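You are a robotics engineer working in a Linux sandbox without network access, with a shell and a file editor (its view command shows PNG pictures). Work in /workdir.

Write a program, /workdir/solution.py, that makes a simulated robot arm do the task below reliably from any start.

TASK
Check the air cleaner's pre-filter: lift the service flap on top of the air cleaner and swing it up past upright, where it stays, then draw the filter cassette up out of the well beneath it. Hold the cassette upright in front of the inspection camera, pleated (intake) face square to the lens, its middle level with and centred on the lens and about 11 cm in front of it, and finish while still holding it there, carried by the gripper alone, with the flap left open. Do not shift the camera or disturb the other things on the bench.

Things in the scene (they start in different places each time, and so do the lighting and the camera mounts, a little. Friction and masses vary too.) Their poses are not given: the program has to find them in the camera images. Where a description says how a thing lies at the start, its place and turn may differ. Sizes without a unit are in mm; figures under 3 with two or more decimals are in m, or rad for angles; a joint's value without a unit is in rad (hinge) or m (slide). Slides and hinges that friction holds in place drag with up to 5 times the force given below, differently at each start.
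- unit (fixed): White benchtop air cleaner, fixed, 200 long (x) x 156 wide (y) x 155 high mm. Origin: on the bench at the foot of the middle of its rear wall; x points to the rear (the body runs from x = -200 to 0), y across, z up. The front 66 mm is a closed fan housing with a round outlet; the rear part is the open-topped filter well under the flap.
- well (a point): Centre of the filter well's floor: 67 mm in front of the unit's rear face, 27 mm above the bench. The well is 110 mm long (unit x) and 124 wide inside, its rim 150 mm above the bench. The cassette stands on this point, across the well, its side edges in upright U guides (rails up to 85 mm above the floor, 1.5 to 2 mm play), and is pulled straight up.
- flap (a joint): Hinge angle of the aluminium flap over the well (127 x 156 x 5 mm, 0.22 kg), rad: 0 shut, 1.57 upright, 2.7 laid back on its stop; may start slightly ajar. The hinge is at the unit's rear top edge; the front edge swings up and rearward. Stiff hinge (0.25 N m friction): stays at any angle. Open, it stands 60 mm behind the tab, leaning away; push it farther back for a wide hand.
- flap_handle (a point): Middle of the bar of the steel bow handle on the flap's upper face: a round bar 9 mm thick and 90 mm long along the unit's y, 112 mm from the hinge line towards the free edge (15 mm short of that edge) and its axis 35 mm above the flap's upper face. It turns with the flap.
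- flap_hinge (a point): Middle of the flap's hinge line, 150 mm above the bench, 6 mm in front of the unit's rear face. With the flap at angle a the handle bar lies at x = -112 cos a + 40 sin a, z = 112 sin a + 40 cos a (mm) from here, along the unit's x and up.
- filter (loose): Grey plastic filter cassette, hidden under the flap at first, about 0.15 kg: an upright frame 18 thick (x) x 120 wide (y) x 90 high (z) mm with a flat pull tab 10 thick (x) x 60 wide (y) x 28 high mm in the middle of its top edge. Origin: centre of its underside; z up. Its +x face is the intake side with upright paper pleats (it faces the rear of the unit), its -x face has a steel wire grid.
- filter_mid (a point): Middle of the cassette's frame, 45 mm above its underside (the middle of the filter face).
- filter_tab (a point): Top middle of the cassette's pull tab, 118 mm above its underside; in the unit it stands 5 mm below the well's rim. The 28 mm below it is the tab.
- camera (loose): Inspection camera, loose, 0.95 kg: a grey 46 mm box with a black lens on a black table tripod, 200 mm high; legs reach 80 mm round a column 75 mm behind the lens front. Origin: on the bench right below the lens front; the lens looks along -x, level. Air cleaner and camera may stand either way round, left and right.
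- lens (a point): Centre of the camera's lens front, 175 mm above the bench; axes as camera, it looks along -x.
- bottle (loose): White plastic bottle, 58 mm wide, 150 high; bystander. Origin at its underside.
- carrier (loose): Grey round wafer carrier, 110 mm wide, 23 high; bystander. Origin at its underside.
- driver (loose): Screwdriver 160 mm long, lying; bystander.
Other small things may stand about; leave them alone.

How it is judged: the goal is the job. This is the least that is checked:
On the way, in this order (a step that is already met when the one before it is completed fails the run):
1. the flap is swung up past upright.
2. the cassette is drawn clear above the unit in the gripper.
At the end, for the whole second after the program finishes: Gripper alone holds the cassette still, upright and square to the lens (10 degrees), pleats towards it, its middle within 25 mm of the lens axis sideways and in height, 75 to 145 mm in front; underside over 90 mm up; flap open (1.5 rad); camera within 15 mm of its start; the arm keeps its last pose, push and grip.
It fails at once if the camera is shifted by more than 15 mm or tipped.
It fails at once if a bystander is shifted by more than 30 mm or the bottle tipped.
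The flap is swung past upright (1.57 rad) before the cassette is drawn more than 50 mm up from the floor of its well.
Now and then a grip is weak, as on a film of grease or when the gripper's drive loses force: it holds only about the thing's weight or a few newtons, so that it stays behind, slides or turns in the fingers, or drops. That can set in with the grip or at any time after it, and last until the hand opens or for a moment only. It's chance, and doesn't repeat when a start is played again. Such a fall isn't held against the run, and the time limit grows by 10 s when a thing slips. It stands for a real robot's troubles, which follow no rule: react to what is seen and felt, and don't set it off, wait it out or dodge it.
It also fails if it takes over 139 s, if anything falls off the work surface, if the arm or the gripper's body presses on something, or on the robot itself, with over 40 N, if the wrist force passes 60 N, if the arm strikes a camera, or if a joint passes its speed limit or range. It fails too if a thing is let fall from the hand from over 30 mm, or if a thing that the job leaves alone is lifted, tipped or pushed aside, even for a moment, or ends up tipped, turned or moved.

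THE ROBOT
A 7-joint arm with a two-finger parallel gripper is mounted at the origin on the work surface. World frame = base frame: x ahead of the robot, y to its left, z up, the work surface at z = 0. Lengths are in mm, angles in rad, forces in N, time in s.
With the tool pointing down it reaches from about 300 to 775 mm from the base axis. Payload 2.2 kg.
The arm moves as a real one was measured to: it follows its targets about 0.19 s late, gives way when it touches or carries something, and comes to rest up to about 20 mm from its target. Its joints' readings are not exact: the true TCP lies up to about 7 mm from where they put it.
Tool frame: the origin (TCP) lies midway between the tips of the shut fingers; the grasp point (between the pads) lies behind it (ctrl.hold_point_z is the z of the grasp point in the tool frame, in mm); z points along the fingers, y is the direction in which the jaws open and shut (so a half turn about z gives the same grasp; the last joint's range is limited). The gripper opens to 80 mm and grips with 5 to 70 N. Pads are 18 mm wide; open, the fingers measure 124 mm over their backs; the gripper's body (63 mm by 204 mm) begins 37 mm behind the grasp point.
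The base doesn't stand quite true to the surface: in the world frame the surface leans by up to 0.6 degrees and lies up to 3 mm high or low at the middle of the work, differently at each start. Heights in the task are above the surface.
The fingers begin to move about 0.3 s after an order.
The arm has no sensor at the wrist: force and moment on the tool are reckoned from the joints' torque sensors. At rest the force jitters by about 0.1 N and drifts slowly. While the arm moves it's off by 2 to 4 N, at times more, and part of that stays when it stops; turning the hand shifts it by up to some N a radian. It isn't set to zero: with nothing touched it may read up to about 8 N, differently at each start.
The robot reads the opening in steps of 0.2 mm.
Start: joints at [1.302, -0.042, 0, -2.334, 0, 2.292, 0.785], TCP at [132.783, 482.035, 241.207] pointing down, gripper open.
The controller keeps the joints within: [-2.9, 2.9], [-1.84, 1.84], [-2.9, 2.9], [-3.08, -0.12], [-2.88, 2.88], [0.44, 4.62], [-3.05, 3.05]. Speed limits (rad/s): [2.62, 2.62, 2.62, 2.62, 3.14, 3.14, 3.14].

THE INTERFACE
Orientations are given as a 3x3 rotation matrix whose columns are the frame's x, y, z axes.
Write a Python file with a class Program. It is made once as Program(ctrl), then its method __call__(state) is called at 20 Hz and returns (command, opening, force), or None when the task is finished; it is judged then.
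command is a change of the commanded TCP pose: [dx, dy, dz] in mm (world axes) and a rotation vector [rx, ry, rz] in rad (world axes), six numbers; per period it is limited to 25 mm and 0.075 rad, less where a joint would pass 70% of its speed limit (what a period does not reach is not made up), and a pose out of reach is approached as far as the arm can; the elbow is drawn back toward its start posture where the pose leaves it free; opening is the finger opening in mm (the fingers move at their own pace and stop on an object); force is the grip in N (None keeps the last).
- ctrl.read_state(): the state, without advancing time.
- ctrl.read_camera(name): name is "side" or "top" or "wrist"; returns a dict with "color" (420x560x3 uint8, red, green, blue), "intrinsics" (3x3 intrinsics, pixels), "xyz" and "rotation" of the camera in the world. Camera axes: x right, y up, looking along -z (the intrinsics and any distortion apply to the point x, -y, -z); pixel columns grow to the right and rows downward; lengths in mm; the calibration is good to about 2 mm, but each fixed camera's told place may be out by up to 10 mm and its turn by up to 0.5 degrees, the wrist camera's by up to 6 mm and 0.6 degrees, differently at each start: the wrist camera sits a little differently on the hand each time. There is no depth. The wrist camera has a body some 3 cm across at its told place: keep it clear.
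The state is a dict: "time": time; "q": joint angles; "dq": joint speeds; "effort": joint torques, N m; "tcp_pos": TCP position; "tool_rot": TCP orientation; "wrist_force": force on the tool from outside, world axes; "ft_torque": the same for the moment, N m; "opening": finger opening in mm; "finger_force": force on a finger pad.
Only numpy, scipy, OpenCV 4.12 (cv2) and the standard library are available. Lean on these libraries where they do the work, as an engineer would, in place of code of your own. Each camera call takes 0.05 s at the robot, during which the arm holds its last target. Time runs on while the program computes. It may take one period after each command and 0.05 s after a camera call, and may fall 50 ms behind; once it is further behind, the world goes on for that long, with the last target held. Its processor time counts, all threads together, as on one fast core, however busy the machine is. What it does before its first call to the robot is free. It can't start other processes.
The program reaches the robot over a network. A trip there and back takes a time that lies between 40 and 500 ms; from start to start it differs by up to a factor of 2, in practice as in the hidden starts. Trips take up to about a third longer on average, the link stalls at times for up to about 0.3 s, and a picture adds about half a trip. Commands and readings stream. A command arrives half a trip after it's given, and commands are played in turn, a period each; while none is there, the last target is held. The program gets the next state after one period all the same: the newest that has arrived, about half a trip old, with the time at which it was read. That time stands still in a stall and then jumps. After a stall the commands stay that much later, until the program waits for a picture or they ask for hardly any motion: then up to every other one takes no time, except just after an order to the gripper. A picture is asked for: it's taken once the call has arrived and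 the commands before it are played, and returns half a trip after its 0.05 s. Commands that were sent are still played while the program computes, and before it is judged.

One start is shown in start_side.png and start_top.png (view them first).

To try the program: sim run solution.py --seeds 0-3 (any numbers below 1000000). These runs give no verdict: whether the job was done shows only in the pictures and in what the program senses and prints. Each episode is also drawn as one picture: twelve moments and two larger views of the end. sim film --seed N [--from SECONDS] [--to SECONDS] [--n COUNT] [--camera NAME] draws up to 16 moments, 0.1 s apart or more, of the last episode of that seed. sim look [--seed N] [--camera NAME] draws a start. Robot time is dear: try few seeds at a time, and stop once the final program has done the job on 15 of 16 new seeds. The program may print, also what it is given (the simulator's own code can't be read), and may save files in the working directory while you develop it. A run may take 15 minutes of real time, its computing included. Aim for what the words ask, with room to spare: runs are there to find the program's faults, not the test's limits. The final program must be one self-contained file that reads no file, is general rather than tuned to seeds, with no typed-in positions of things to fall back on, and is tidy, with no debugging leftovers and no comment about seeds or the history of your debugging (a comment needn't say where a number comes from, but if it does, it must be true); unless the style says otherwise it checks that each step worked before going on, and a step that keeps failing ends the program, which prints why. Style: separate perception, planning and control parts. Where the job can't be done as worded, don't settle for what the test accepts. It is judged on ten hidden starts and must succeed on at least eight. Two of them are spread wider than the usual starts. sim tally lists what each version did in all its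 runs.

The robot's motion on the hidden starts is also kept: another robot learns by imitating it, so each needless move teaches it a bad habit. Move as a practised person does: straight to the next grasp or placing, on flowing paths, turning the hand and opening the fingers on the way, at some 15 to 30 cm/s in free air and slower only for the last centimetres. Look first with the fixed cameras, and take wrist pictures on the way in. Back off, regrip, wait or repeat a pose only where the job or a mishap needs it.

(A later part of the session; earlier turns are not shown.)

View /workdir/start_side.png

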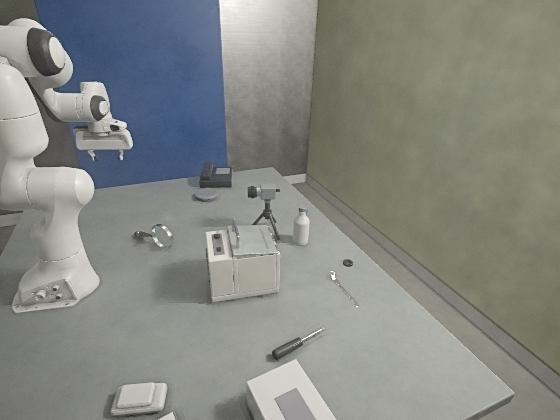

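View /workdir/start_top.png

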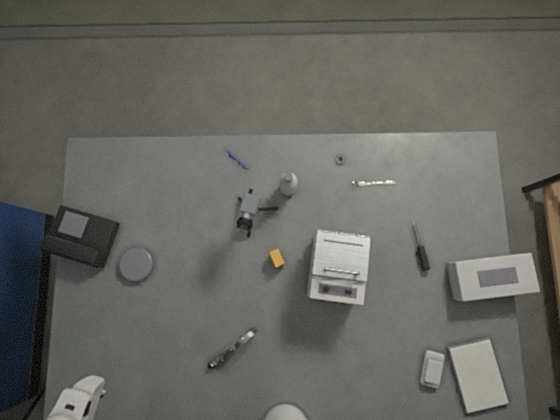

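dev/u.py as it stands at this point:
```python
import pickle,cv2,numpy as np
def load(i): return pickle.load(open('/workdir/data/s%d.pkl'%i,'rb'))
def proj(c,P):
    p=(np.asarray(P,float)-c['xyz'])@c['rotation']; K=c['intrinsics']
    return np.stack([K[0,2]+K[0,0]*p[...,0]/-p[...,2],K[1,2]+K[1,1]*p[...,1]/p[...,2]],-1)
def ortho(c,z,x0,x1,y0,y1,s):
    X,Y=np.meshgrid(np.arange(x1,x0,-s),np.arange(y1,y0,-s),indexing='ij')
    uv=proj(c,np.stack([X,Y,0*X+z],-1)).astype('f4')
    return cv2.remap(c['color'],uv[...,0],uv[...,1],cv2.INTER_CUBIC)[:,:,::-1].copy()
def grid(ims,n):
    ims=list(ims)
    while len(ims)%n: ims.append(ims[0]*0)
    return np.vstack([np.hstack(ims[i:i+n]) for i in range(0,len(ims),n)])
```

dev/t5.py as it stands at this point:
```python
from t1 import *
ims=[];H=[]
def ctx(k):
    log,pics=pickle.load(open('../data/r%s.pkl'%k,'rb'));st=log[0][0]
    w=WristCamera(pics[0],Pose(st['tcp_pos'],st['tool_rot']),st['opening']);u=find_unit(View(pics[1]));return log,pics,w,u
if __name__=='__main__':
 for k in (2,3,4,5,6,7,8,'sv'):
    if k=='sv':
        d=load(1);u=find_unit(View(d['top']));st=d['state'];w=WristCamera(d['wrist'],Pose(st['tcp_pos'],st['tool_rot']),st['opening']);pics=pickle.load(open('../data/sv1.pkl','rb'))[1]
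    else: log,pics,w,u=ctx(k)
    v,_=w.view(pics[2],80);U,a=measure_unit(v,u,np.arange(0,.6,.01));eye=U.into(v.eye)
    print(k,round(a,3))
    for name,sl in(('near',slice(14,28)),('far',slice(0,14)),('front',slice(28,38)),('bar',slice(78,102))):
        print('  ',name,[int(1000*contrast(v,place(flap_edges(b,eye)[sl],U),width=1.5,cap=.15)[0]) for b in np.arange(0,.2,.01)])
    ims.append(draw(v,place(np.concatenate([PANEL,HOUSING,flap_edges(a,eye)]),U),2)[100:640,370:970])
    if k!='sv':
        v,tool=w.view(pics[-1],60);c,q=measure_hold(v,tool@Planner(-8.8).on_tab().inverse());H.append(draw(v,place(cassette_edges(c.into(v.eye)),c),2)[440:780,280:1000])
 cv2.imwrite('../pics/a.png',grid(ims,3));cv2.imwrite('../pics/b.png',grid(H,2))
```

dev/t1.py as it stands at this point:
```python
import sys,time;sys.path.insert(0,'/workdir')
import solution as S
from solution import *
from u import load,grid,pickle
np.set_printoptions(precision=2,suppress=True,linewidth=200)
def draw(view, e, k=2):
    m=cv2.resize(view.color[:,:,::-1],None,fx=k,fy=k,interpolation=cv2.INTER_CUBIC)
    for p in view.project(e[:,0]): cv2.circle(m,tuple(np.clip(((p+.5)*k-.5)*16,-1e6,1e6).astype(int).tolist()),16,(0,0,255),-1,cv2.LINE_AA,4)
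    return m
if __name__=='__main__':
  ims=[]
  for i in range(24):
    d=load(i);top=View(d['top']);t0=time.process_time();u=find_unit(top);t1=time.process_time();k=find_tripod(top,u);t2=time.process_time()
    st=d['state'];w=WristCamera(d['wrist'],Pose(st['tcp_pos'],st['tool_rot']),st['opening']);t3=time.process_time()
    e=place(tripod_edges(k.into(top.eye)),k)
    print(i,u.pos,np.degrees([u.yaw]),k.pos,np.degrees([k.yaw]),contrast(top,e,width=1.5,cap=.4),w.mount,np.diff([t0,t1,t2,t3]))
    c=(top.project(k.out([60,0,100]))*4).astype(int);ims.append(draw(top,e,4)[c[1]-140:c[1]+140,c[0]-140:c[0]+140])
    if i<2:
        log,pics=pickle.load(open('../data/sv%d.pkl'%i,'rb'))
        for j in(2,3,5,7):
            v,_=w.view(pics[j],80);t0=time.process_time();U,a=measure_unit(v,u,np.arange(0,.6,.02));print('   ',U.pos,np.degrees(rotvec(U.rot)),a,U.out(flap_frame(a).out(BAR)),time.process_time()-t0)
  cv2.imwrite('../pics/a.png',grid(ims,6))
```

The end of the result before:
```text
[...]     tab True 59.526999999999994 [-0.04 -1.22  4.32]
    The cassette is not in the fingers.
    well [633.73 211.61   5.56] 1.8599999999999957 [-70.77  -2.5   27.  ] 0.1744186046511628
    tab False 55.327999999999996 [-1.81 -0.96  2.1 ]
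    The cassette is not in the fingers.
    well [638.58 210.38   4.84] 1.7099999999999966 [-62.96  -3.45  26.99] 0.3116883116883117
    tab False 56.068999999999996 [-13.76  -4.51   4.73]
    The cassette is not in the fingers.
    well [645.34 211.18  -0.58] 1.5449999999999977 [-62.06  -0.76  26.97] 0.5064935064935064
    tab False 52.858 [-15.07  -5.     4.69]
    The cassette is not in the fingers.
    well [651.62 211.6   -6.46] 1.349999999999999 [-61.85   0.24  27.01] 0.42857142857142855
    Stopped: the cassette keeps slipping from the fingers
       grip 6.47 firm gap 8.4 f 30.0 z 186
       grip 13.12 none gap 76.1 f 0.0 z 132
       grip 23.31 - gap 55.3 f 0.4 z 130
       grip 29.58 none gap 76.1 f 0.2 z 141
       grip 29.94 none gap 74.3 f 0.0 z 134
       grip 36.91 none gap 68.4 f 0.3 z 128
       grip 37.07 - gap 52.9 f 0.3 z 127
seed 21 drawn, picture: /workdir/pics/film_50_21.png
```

```bash
cd /workdir/dev; python3 -c "
from u import *
ims=[]
for k in (20,21):
    log,pics=pickle.load(open('../data/r%d.pkl'%k,'rb'));ims+=[p['color'][:,:,::-1] for p in pics[4:7]]
cv2.imwrite('../pics/a.png',grid(ims,3))"
```

View /workdir/pics/a.png

View /workdir/pics/film_49_20.png

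View /workdir/pics/film_50_21.png

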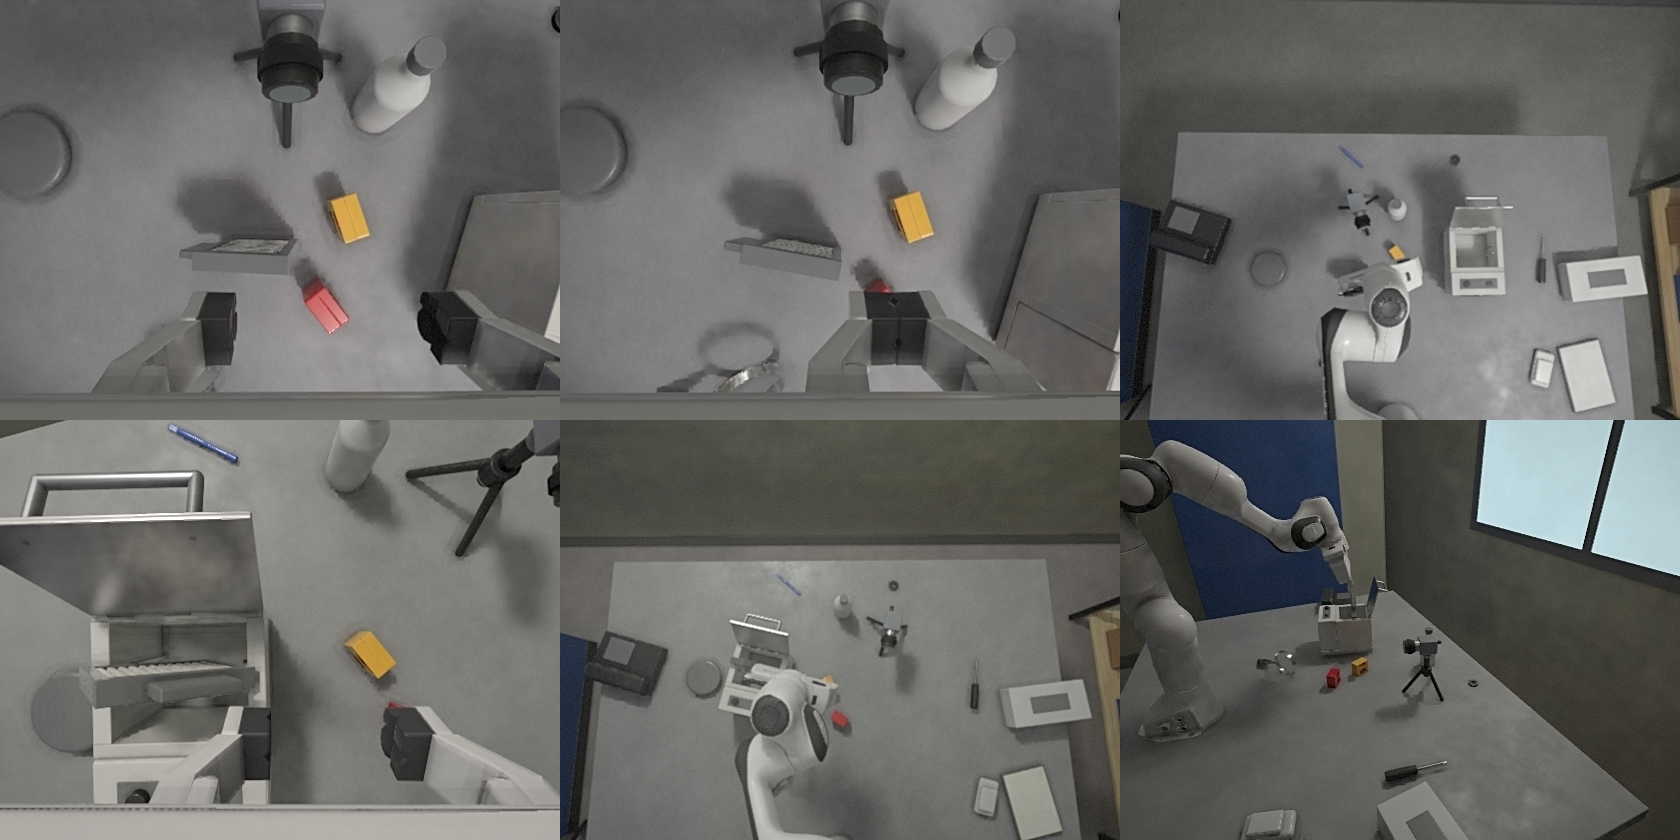

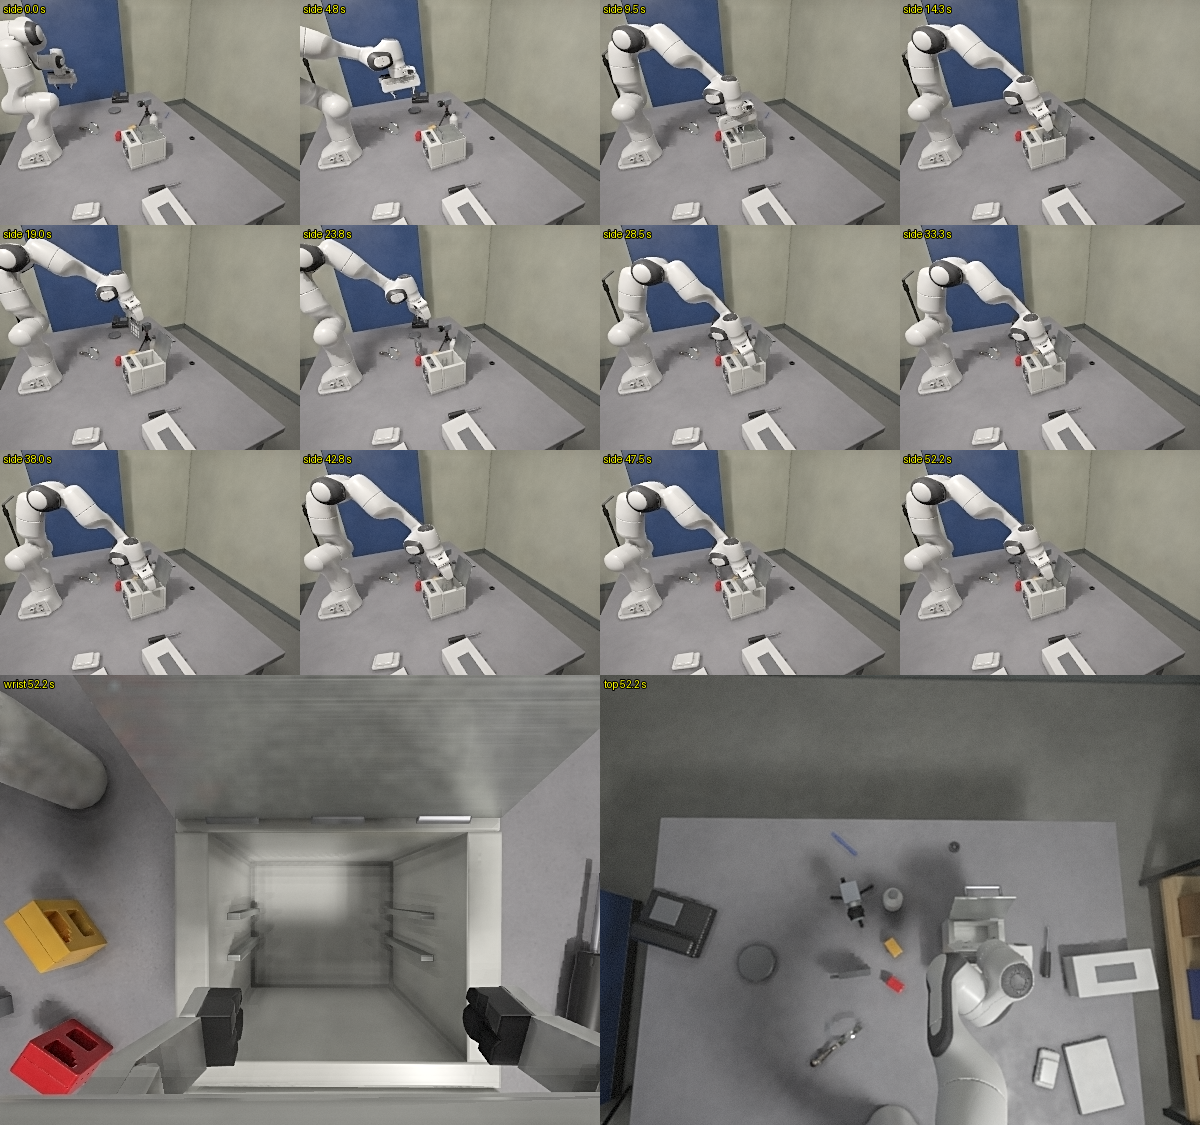

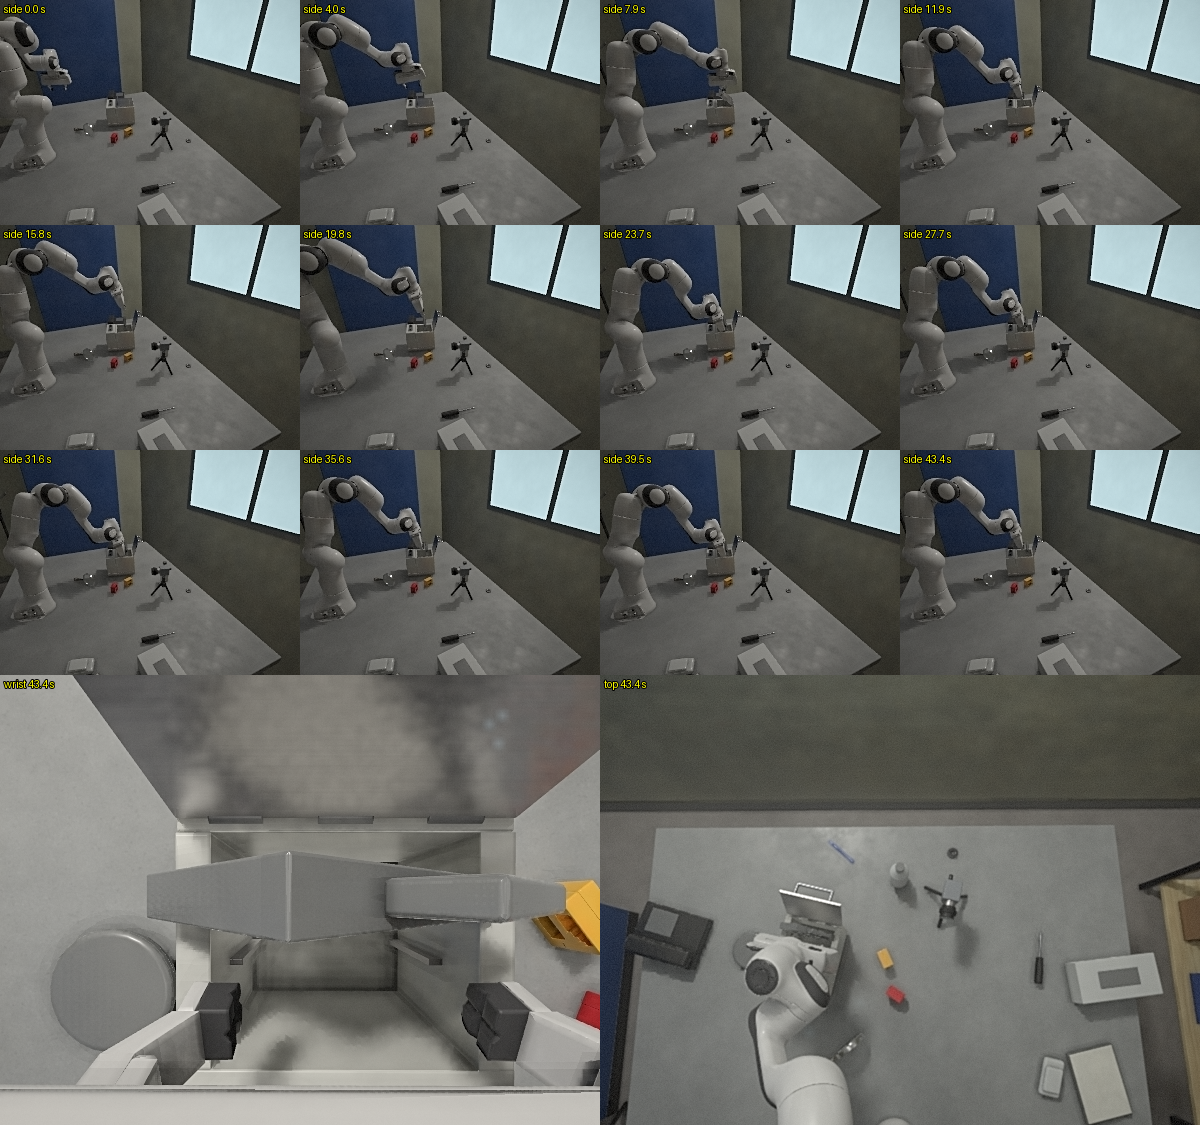

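```bash
cd /workdir/dev; cat > t8.py <<'E'
from t5 import *
ims=[]
for k,j in ((20,3),(20,8),(21,3),(13,3),(18,3),(12,3)):
    log,pics,w,u=ctx(k);v,_=w.view(pics[2],80);U,a=measure_unit(v,u,np.arange(0,.45,.01));v,_=w.view(pics[j],76);U,a,c,q=measure_well(v,U)
    eye=U.into(v.eye);print(k,j,a,q)
    A=np.arange(1.2,2.3,.03)
    for sl in (slice(0,30),slice(30,60),slice(60,74)):
        print('  ',[int(1000*contrast(v,place(flap_edges(b,eye)[sl],U@flap_frame(b)),width=1.5,cap=.12)[0]) for b in A])
    ims.append(draw(v,np.concatenate([place(RIM,U),place(flap_edges(a,eye),U@flap_frame(a)),place(cassette_edges(c.into(v.eye)),c)]),2))
cv2.imwrite('../pics/a.png',cv2.resize(grid(ims,2),None,fx=.8,fy=.8,interpolation=cv2.INTER_AREA))
E
python3 t8.py
```

View /workdir/pics/a.png

```text
20 3 1.2749999999999995 0.7093023255813954
   [2, 2, 3, 4, 2, 3, 2, 2, 2, 2, 2, 3, 4, 4, 2, 2, 3, 2, 2, 2, 2, 2, 3, 10, 38, 22, 13, 11, 7, 9, 9, 5, 4, 3, 5, 4, 4]
   [29, 28, 21, 31, 21, 11, 10, 12, 11, 16, 18, 20, 16, 12, 13, 8, 6, 4, 8, 12, 23, 37, 46, 33, 18, 11, 7, 4, 4, 3, 3, 3, 2, 2, 2, 2, 2]
   [15, 31, 28, 7, 10, 7, 6, 0, 0, 0, 0, 0, 0, 0, 0, 0, 0, 0, 0, 0, 0, 0, 0, 0, 0, 0, 0, 0, 0, 0, 0, 0, 0, 0, 0, 0, 0]
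20 8 1.2449999999999997 0.46511627906976744
   [1, 2, 2, 1, 2, 2, 1, 1, 1, 1, 1, 2, 1, 2, 2, 3, 3, 3, 3, 1, 3, 1, 1, 4, 23, 23, 12, 10, 6, 5, 4, 2, 2, 2, 2, 3, 3]
   [28, 15, 26, 19, 8, 12, 16, 17, 19, 16, 8, 9, 8, 9, 8, 11, 12, 16, 19, 28, 35, 42, 32, 15, 8, 6, 4, 3, 3, 3, 2, 2, 3, 3, 4, 3, 3]
   [25, 3, 7, 8, 6, 0, 0, 0, 0, 0, 0, 0, 0, 0, 0, 0, 0, 0, 0, 0, 0, 0, 0, 0, 0, 0, 0, 0, 0, 0, 0, 0, 0, 0, 0, 0, 0]
21 3 1.8599999999999957 0.7674418604651163
   [3, 2, 3, 3, 2, 4, 4, 2, 3, 3, 3, 3, 2, 3, 2, 2, 2, 5, 6, 11, 18, 31, 52, 34, 19, 12, 7, 5, 3, 3, 4, 4, 3, 4, 4, 4, 3]
   [5, 4, 3, 4, 3, 3, 4, 4, 4, 4, 3, 3, 4, 3, 4, 5, 5, 7, 11, 18, 28, 58, 60, 42, 23, 15, 10, 9, 5, 4, 3, 2, 3, 3, 4, 3, 3]
   [8, 4, 6, 26, 7, 6, 6, 2, 0, 0, 0, 0, 0, 0, 0, 0, 0, 0, 0, 0, 0, 0, 0, 0, 0, 0, 0, 0, 0, 0, 0, 0, 0, 0, 0, 0, 0]
13 3 1.8899999999999955 0.5581395348837209
   [12, 9, 4, 12, 4, 6, 12, 10, 8, 4, 8, 5, 6, 6, 7, 6, 9, 6, 5, 9, 9, 12, 15, 37, 13, 4, 5, 5, 5, 3, 3, 3, 3, 3, 3, 3, 2]
   [22, 27, 16, 19, 14, 15, 11, 8, 12, 24, 23, 21, 20, 21, 19, 9, 13, 12, 6, 6, 9, 14, 37, 42, 19, 6, 4, 4, 2, 2, 2, 2, 3, 3, 3, 3, 2]
   [10, 17, 20, 25, 6, 8, 18, 5, 0, 0, 0, 0, 0, 0, 0, 0, 0, 0, 0, 0, 0, 0, 0, 0, 0, 0, 0, 0, 0, 0, 0, 0, 0, 0, 0, 0, 0]
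18 3 1.9049999999999954 0.7906976744186046
   [6, 4, 7, 6, 7, 8, 8, 6, 8, 7, 6, 5, 5, 4, 3, 3, 3, 4, 3, 6, 9, 16, 25, 65, 53, 19, 12, 8, 4, 3, 3, 4, 3, 3, 2, 3, 3]
   [3, 7, 4, 5, 4, 5, 6, 7, 8, 19, 13, 13, 9, 10, 10, 14, 16, 13, 17, 21, 22, 21, 26, 41, 42, 24, 15, 10, 6, 4, 3, 4, 4, 3, 3, 3, 2]
   [2, 21, 10, 16, 32, 17, 13, 5, 5, 1, 0, 0, 0, 0, 0, 0, 0, 0, 0, 0, 0, 0, 0, 0, 0, 0, 0, 0, 0, 0, 0, 0, 0, 0, 0, 0, 0]
12 3 1.949999999999995 0.6744186046511628
   [14, 13, 24, 13, 15, 15, 13, 7, 13, 12, 8, 7, 6, 5, 4, 5, 2, 3, 5, 3, 4, 5, 11, 20, 34, 60, 52, 26, 17, 10, 8, 7, 6, 3, 3, 5, 5]
   [4, 9, 5, 5, 8, 11, 13, 16, 21, 17, 24, 14, 8, 7, 10, 5, 9, 15, 24, 15, 14, 17, 23, 32, 51, 51, 31, 12, 5, 4, 4, 5, 4, 5, 4, 4, 4]
   [9, 29, 26, 11, 5, 9, 6, 0, 0, 0, 0, 0, 0, 0, 0, 0, 0, 0, 0, 0, 0, 0, 0, 0, 0, 0, 0, 0, 0, 0, 0, 0, 0, 0, 0, 0, 0]
```

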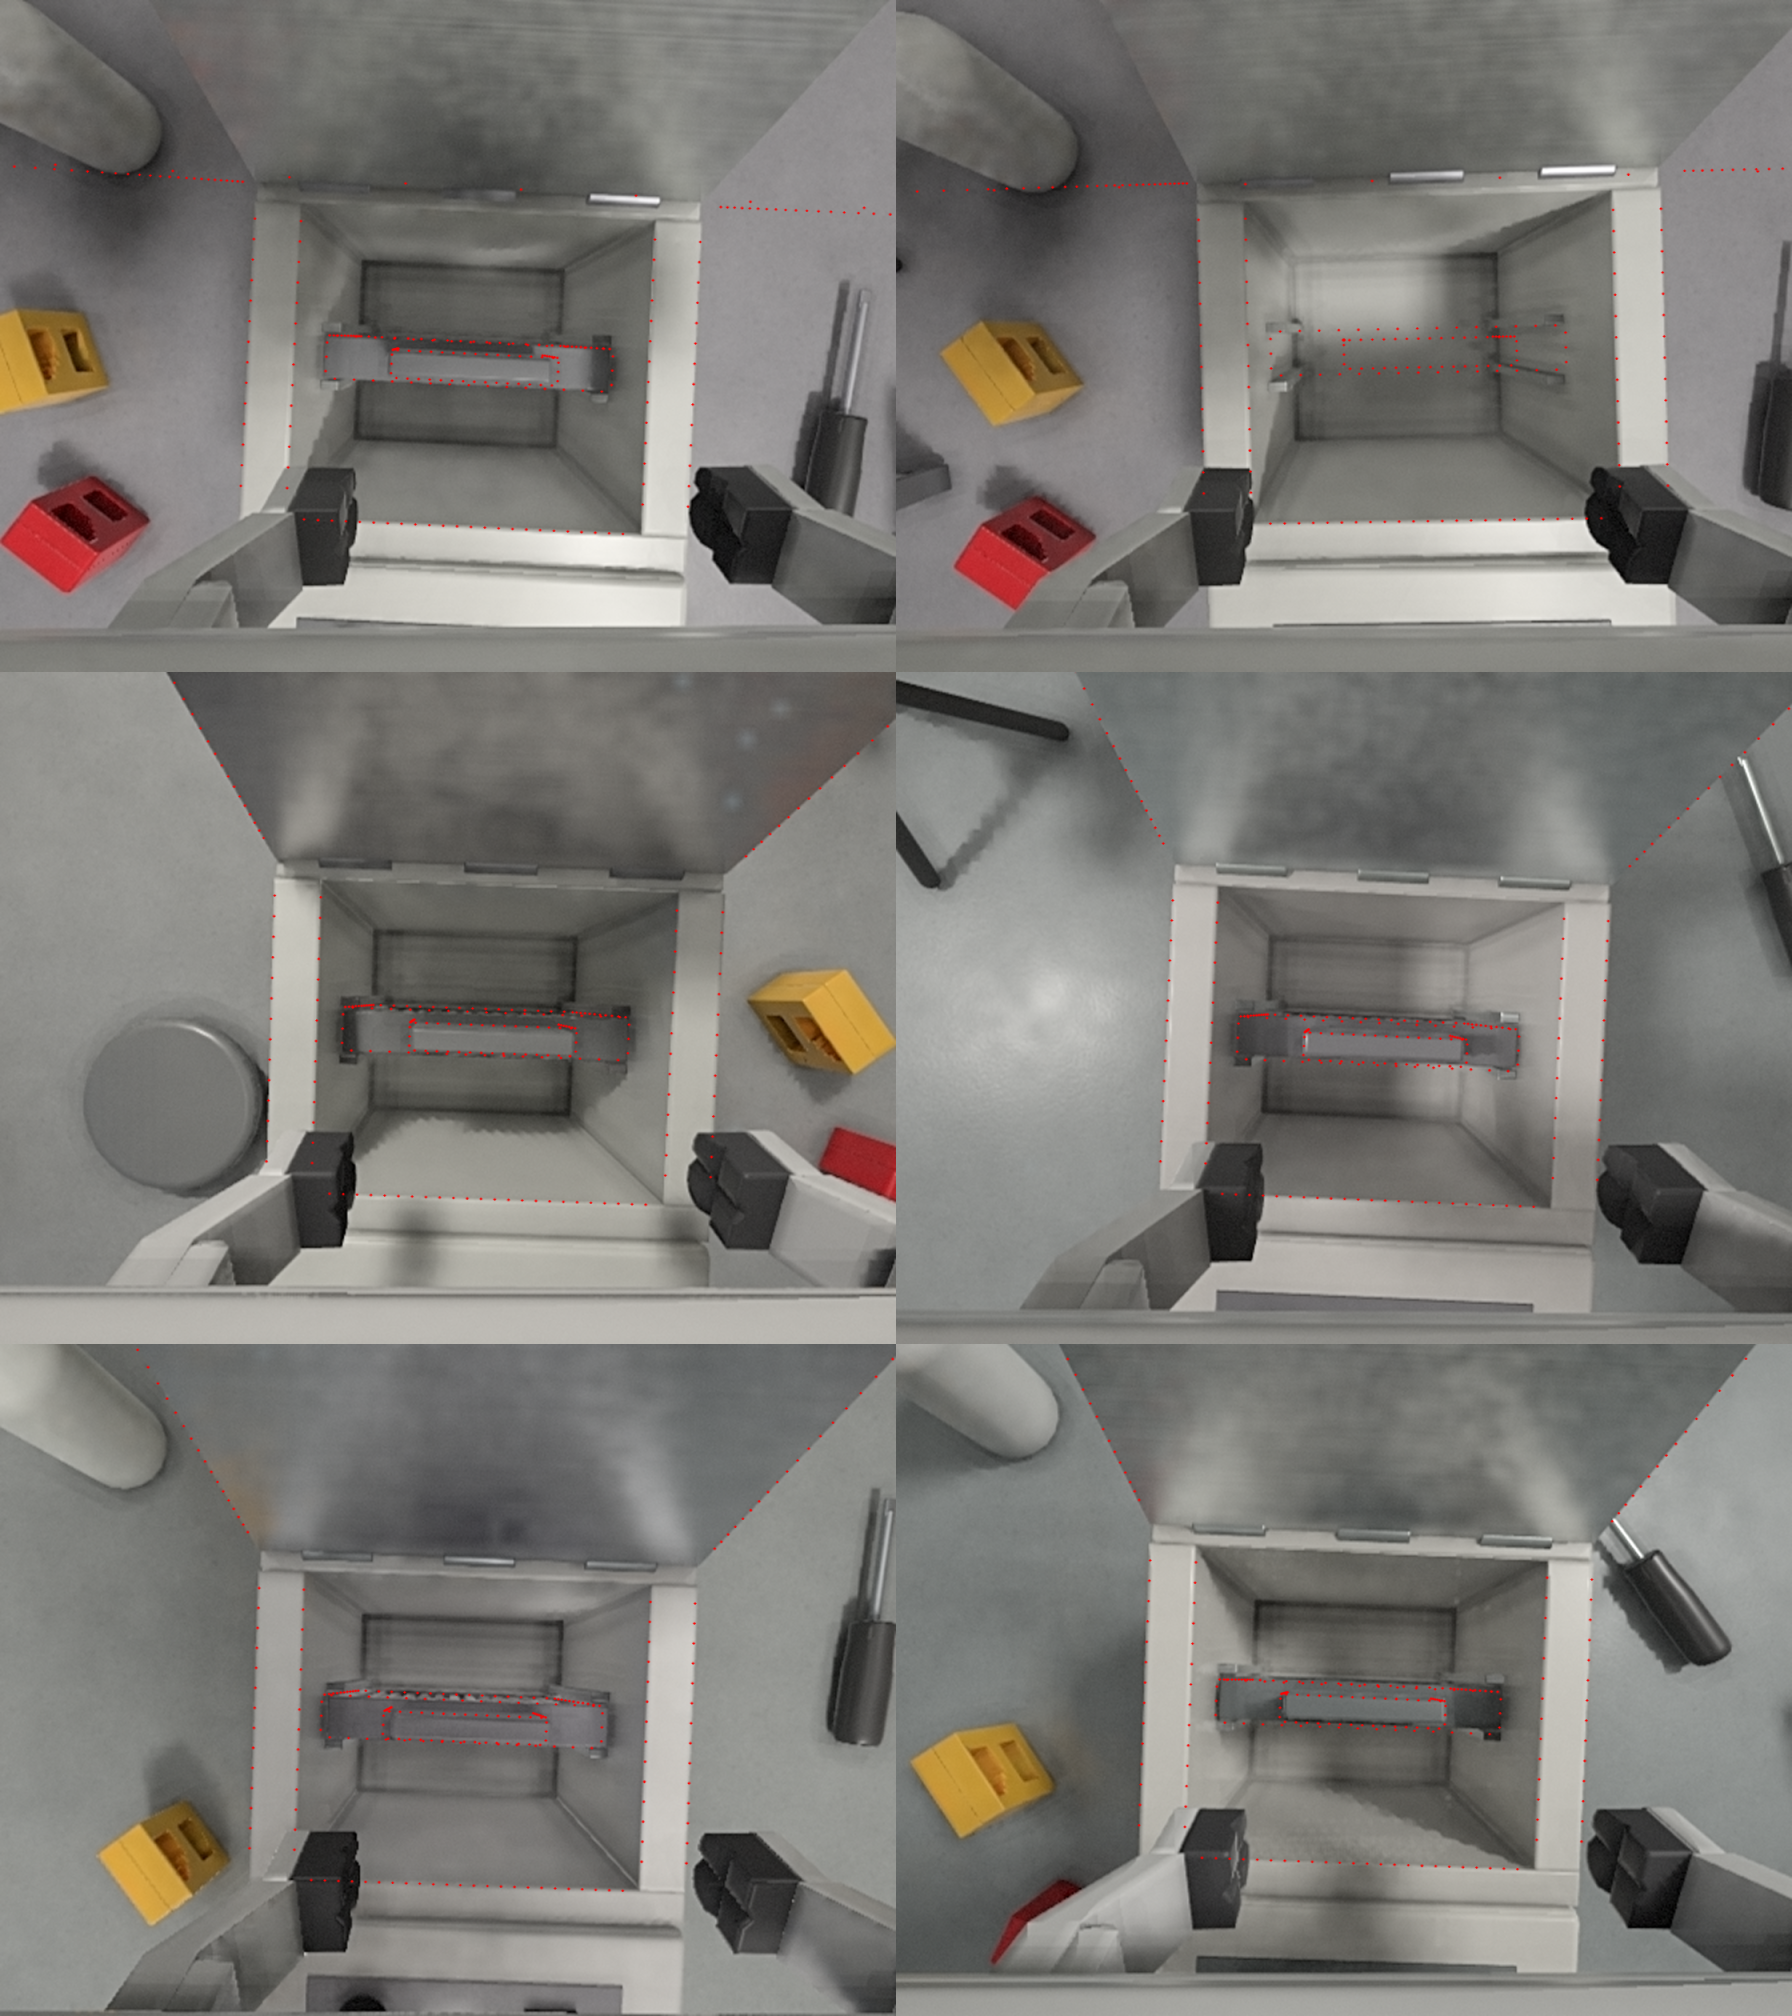

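```bash
cd /workdir/dev; cat > t9.py <<'E'
from t1 import *
P=Planner(-8.8)
for x,y,a in((600,200,0),(645,250,.3),(660,270,.4),(690,280,.4),(720,300,.4)): print(x,y,np.round(P.swing_end(Pose.level(x,y,0,a)),2))
for k in (10,11,15,17,16,12):
    log,pics=pickle.load(open('../data/r%d.pkl'%k,'rb'));dq=np.array([abs(l[0]['dq']) for l in log])/[2.62,2.62,2.62,2.62,3.14,3.14,3.14];q=np.array([l[0]['q'] for l in log])
    print(k,dq.max(0),[round(log[i][0]['time'],1) for i in dq.argmax(0)],q.min(0),q.max(0))
E
python3 t9.py; sed -n '/^# ---.* planning/,$p' ../solution.py | wc -l
```

```text
600 200 [1.95 0.15]
645 250 [1.85 0.05]
660 270 [ 1.78 -0.02]
690 280 [ 1.75 -0.17]
720 300 [ 1.75 -0.2 ]
10 [0.13 0.33 0.15 0.53 0.2  0.29 0.57] [3.5, 11.2, 18.6, 11.5, 11.7, 11.0, 11.7] [-0.19 -0.3  -0.74 -2.48 -0.36  1.66 -0.54] [ 1.3   0.81  0.   -0.96  0.51  2.82  1.65]
11 [0.13 0.24 0.13 0.4  0.23 0.25 0.62] [3.4, 10.5, 17.4, 10.5, 11.1, 10.5, 11.1] [ 0.14 -0.33 -0.4  -2.61 -0.56  1.87 -0.3 ] [ 1.3   0.58  0.   -1.39  0.11  2.81  1.98]
15 [0.13 0.27 0.12 0.47 0.13 0.27 0.51] [11.2, 11.1, 18.1, 11.2, 11.4, 11.1, 11.4] [ 0.14 -0.28 -0.49 -2.57 -0.41  1.73 -0.27] [ 1.3   0.75  0.   -1.08  0.11  2.82  1.86]
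17 [0.13 0.33 0.12 0.54 0.17 0.29 0.53] [3.5, 10.9, 18.0, 11.2, 11.4, 10.7, 11.4] [-0.11 -0.31 -0.48 -2.39 -0.33  1.68 -0.51] [ 1.3   0.78  0.   -1.    0.39  2.89  1.5 ]
16 [0.21 0.32 0.15 0.53 0.17 0.26 0.3 ] [4.2, 12.4, 5.2, 12.7, 7.3, 12.7, 12.7] [-0.42 -0.81 -0.82 -2.73 -0.41  1.67 -1.3 ] [ 1.3   0.79  0.22 -0.96  0.33  2.89  0.79]
12 [0.2  0.31 0.13 0.51 0.19 0.27 0.34] [4.3, 12.3, 5.0, 12.4, 7.3, 12.5, 12.7] [-0.37 -0.79 -0.74 -2.71 -0.43  1.71 -1.09] [ 1.3   0.72  0.48 -1.1   0.23  2.96  1.9 ]
386
```

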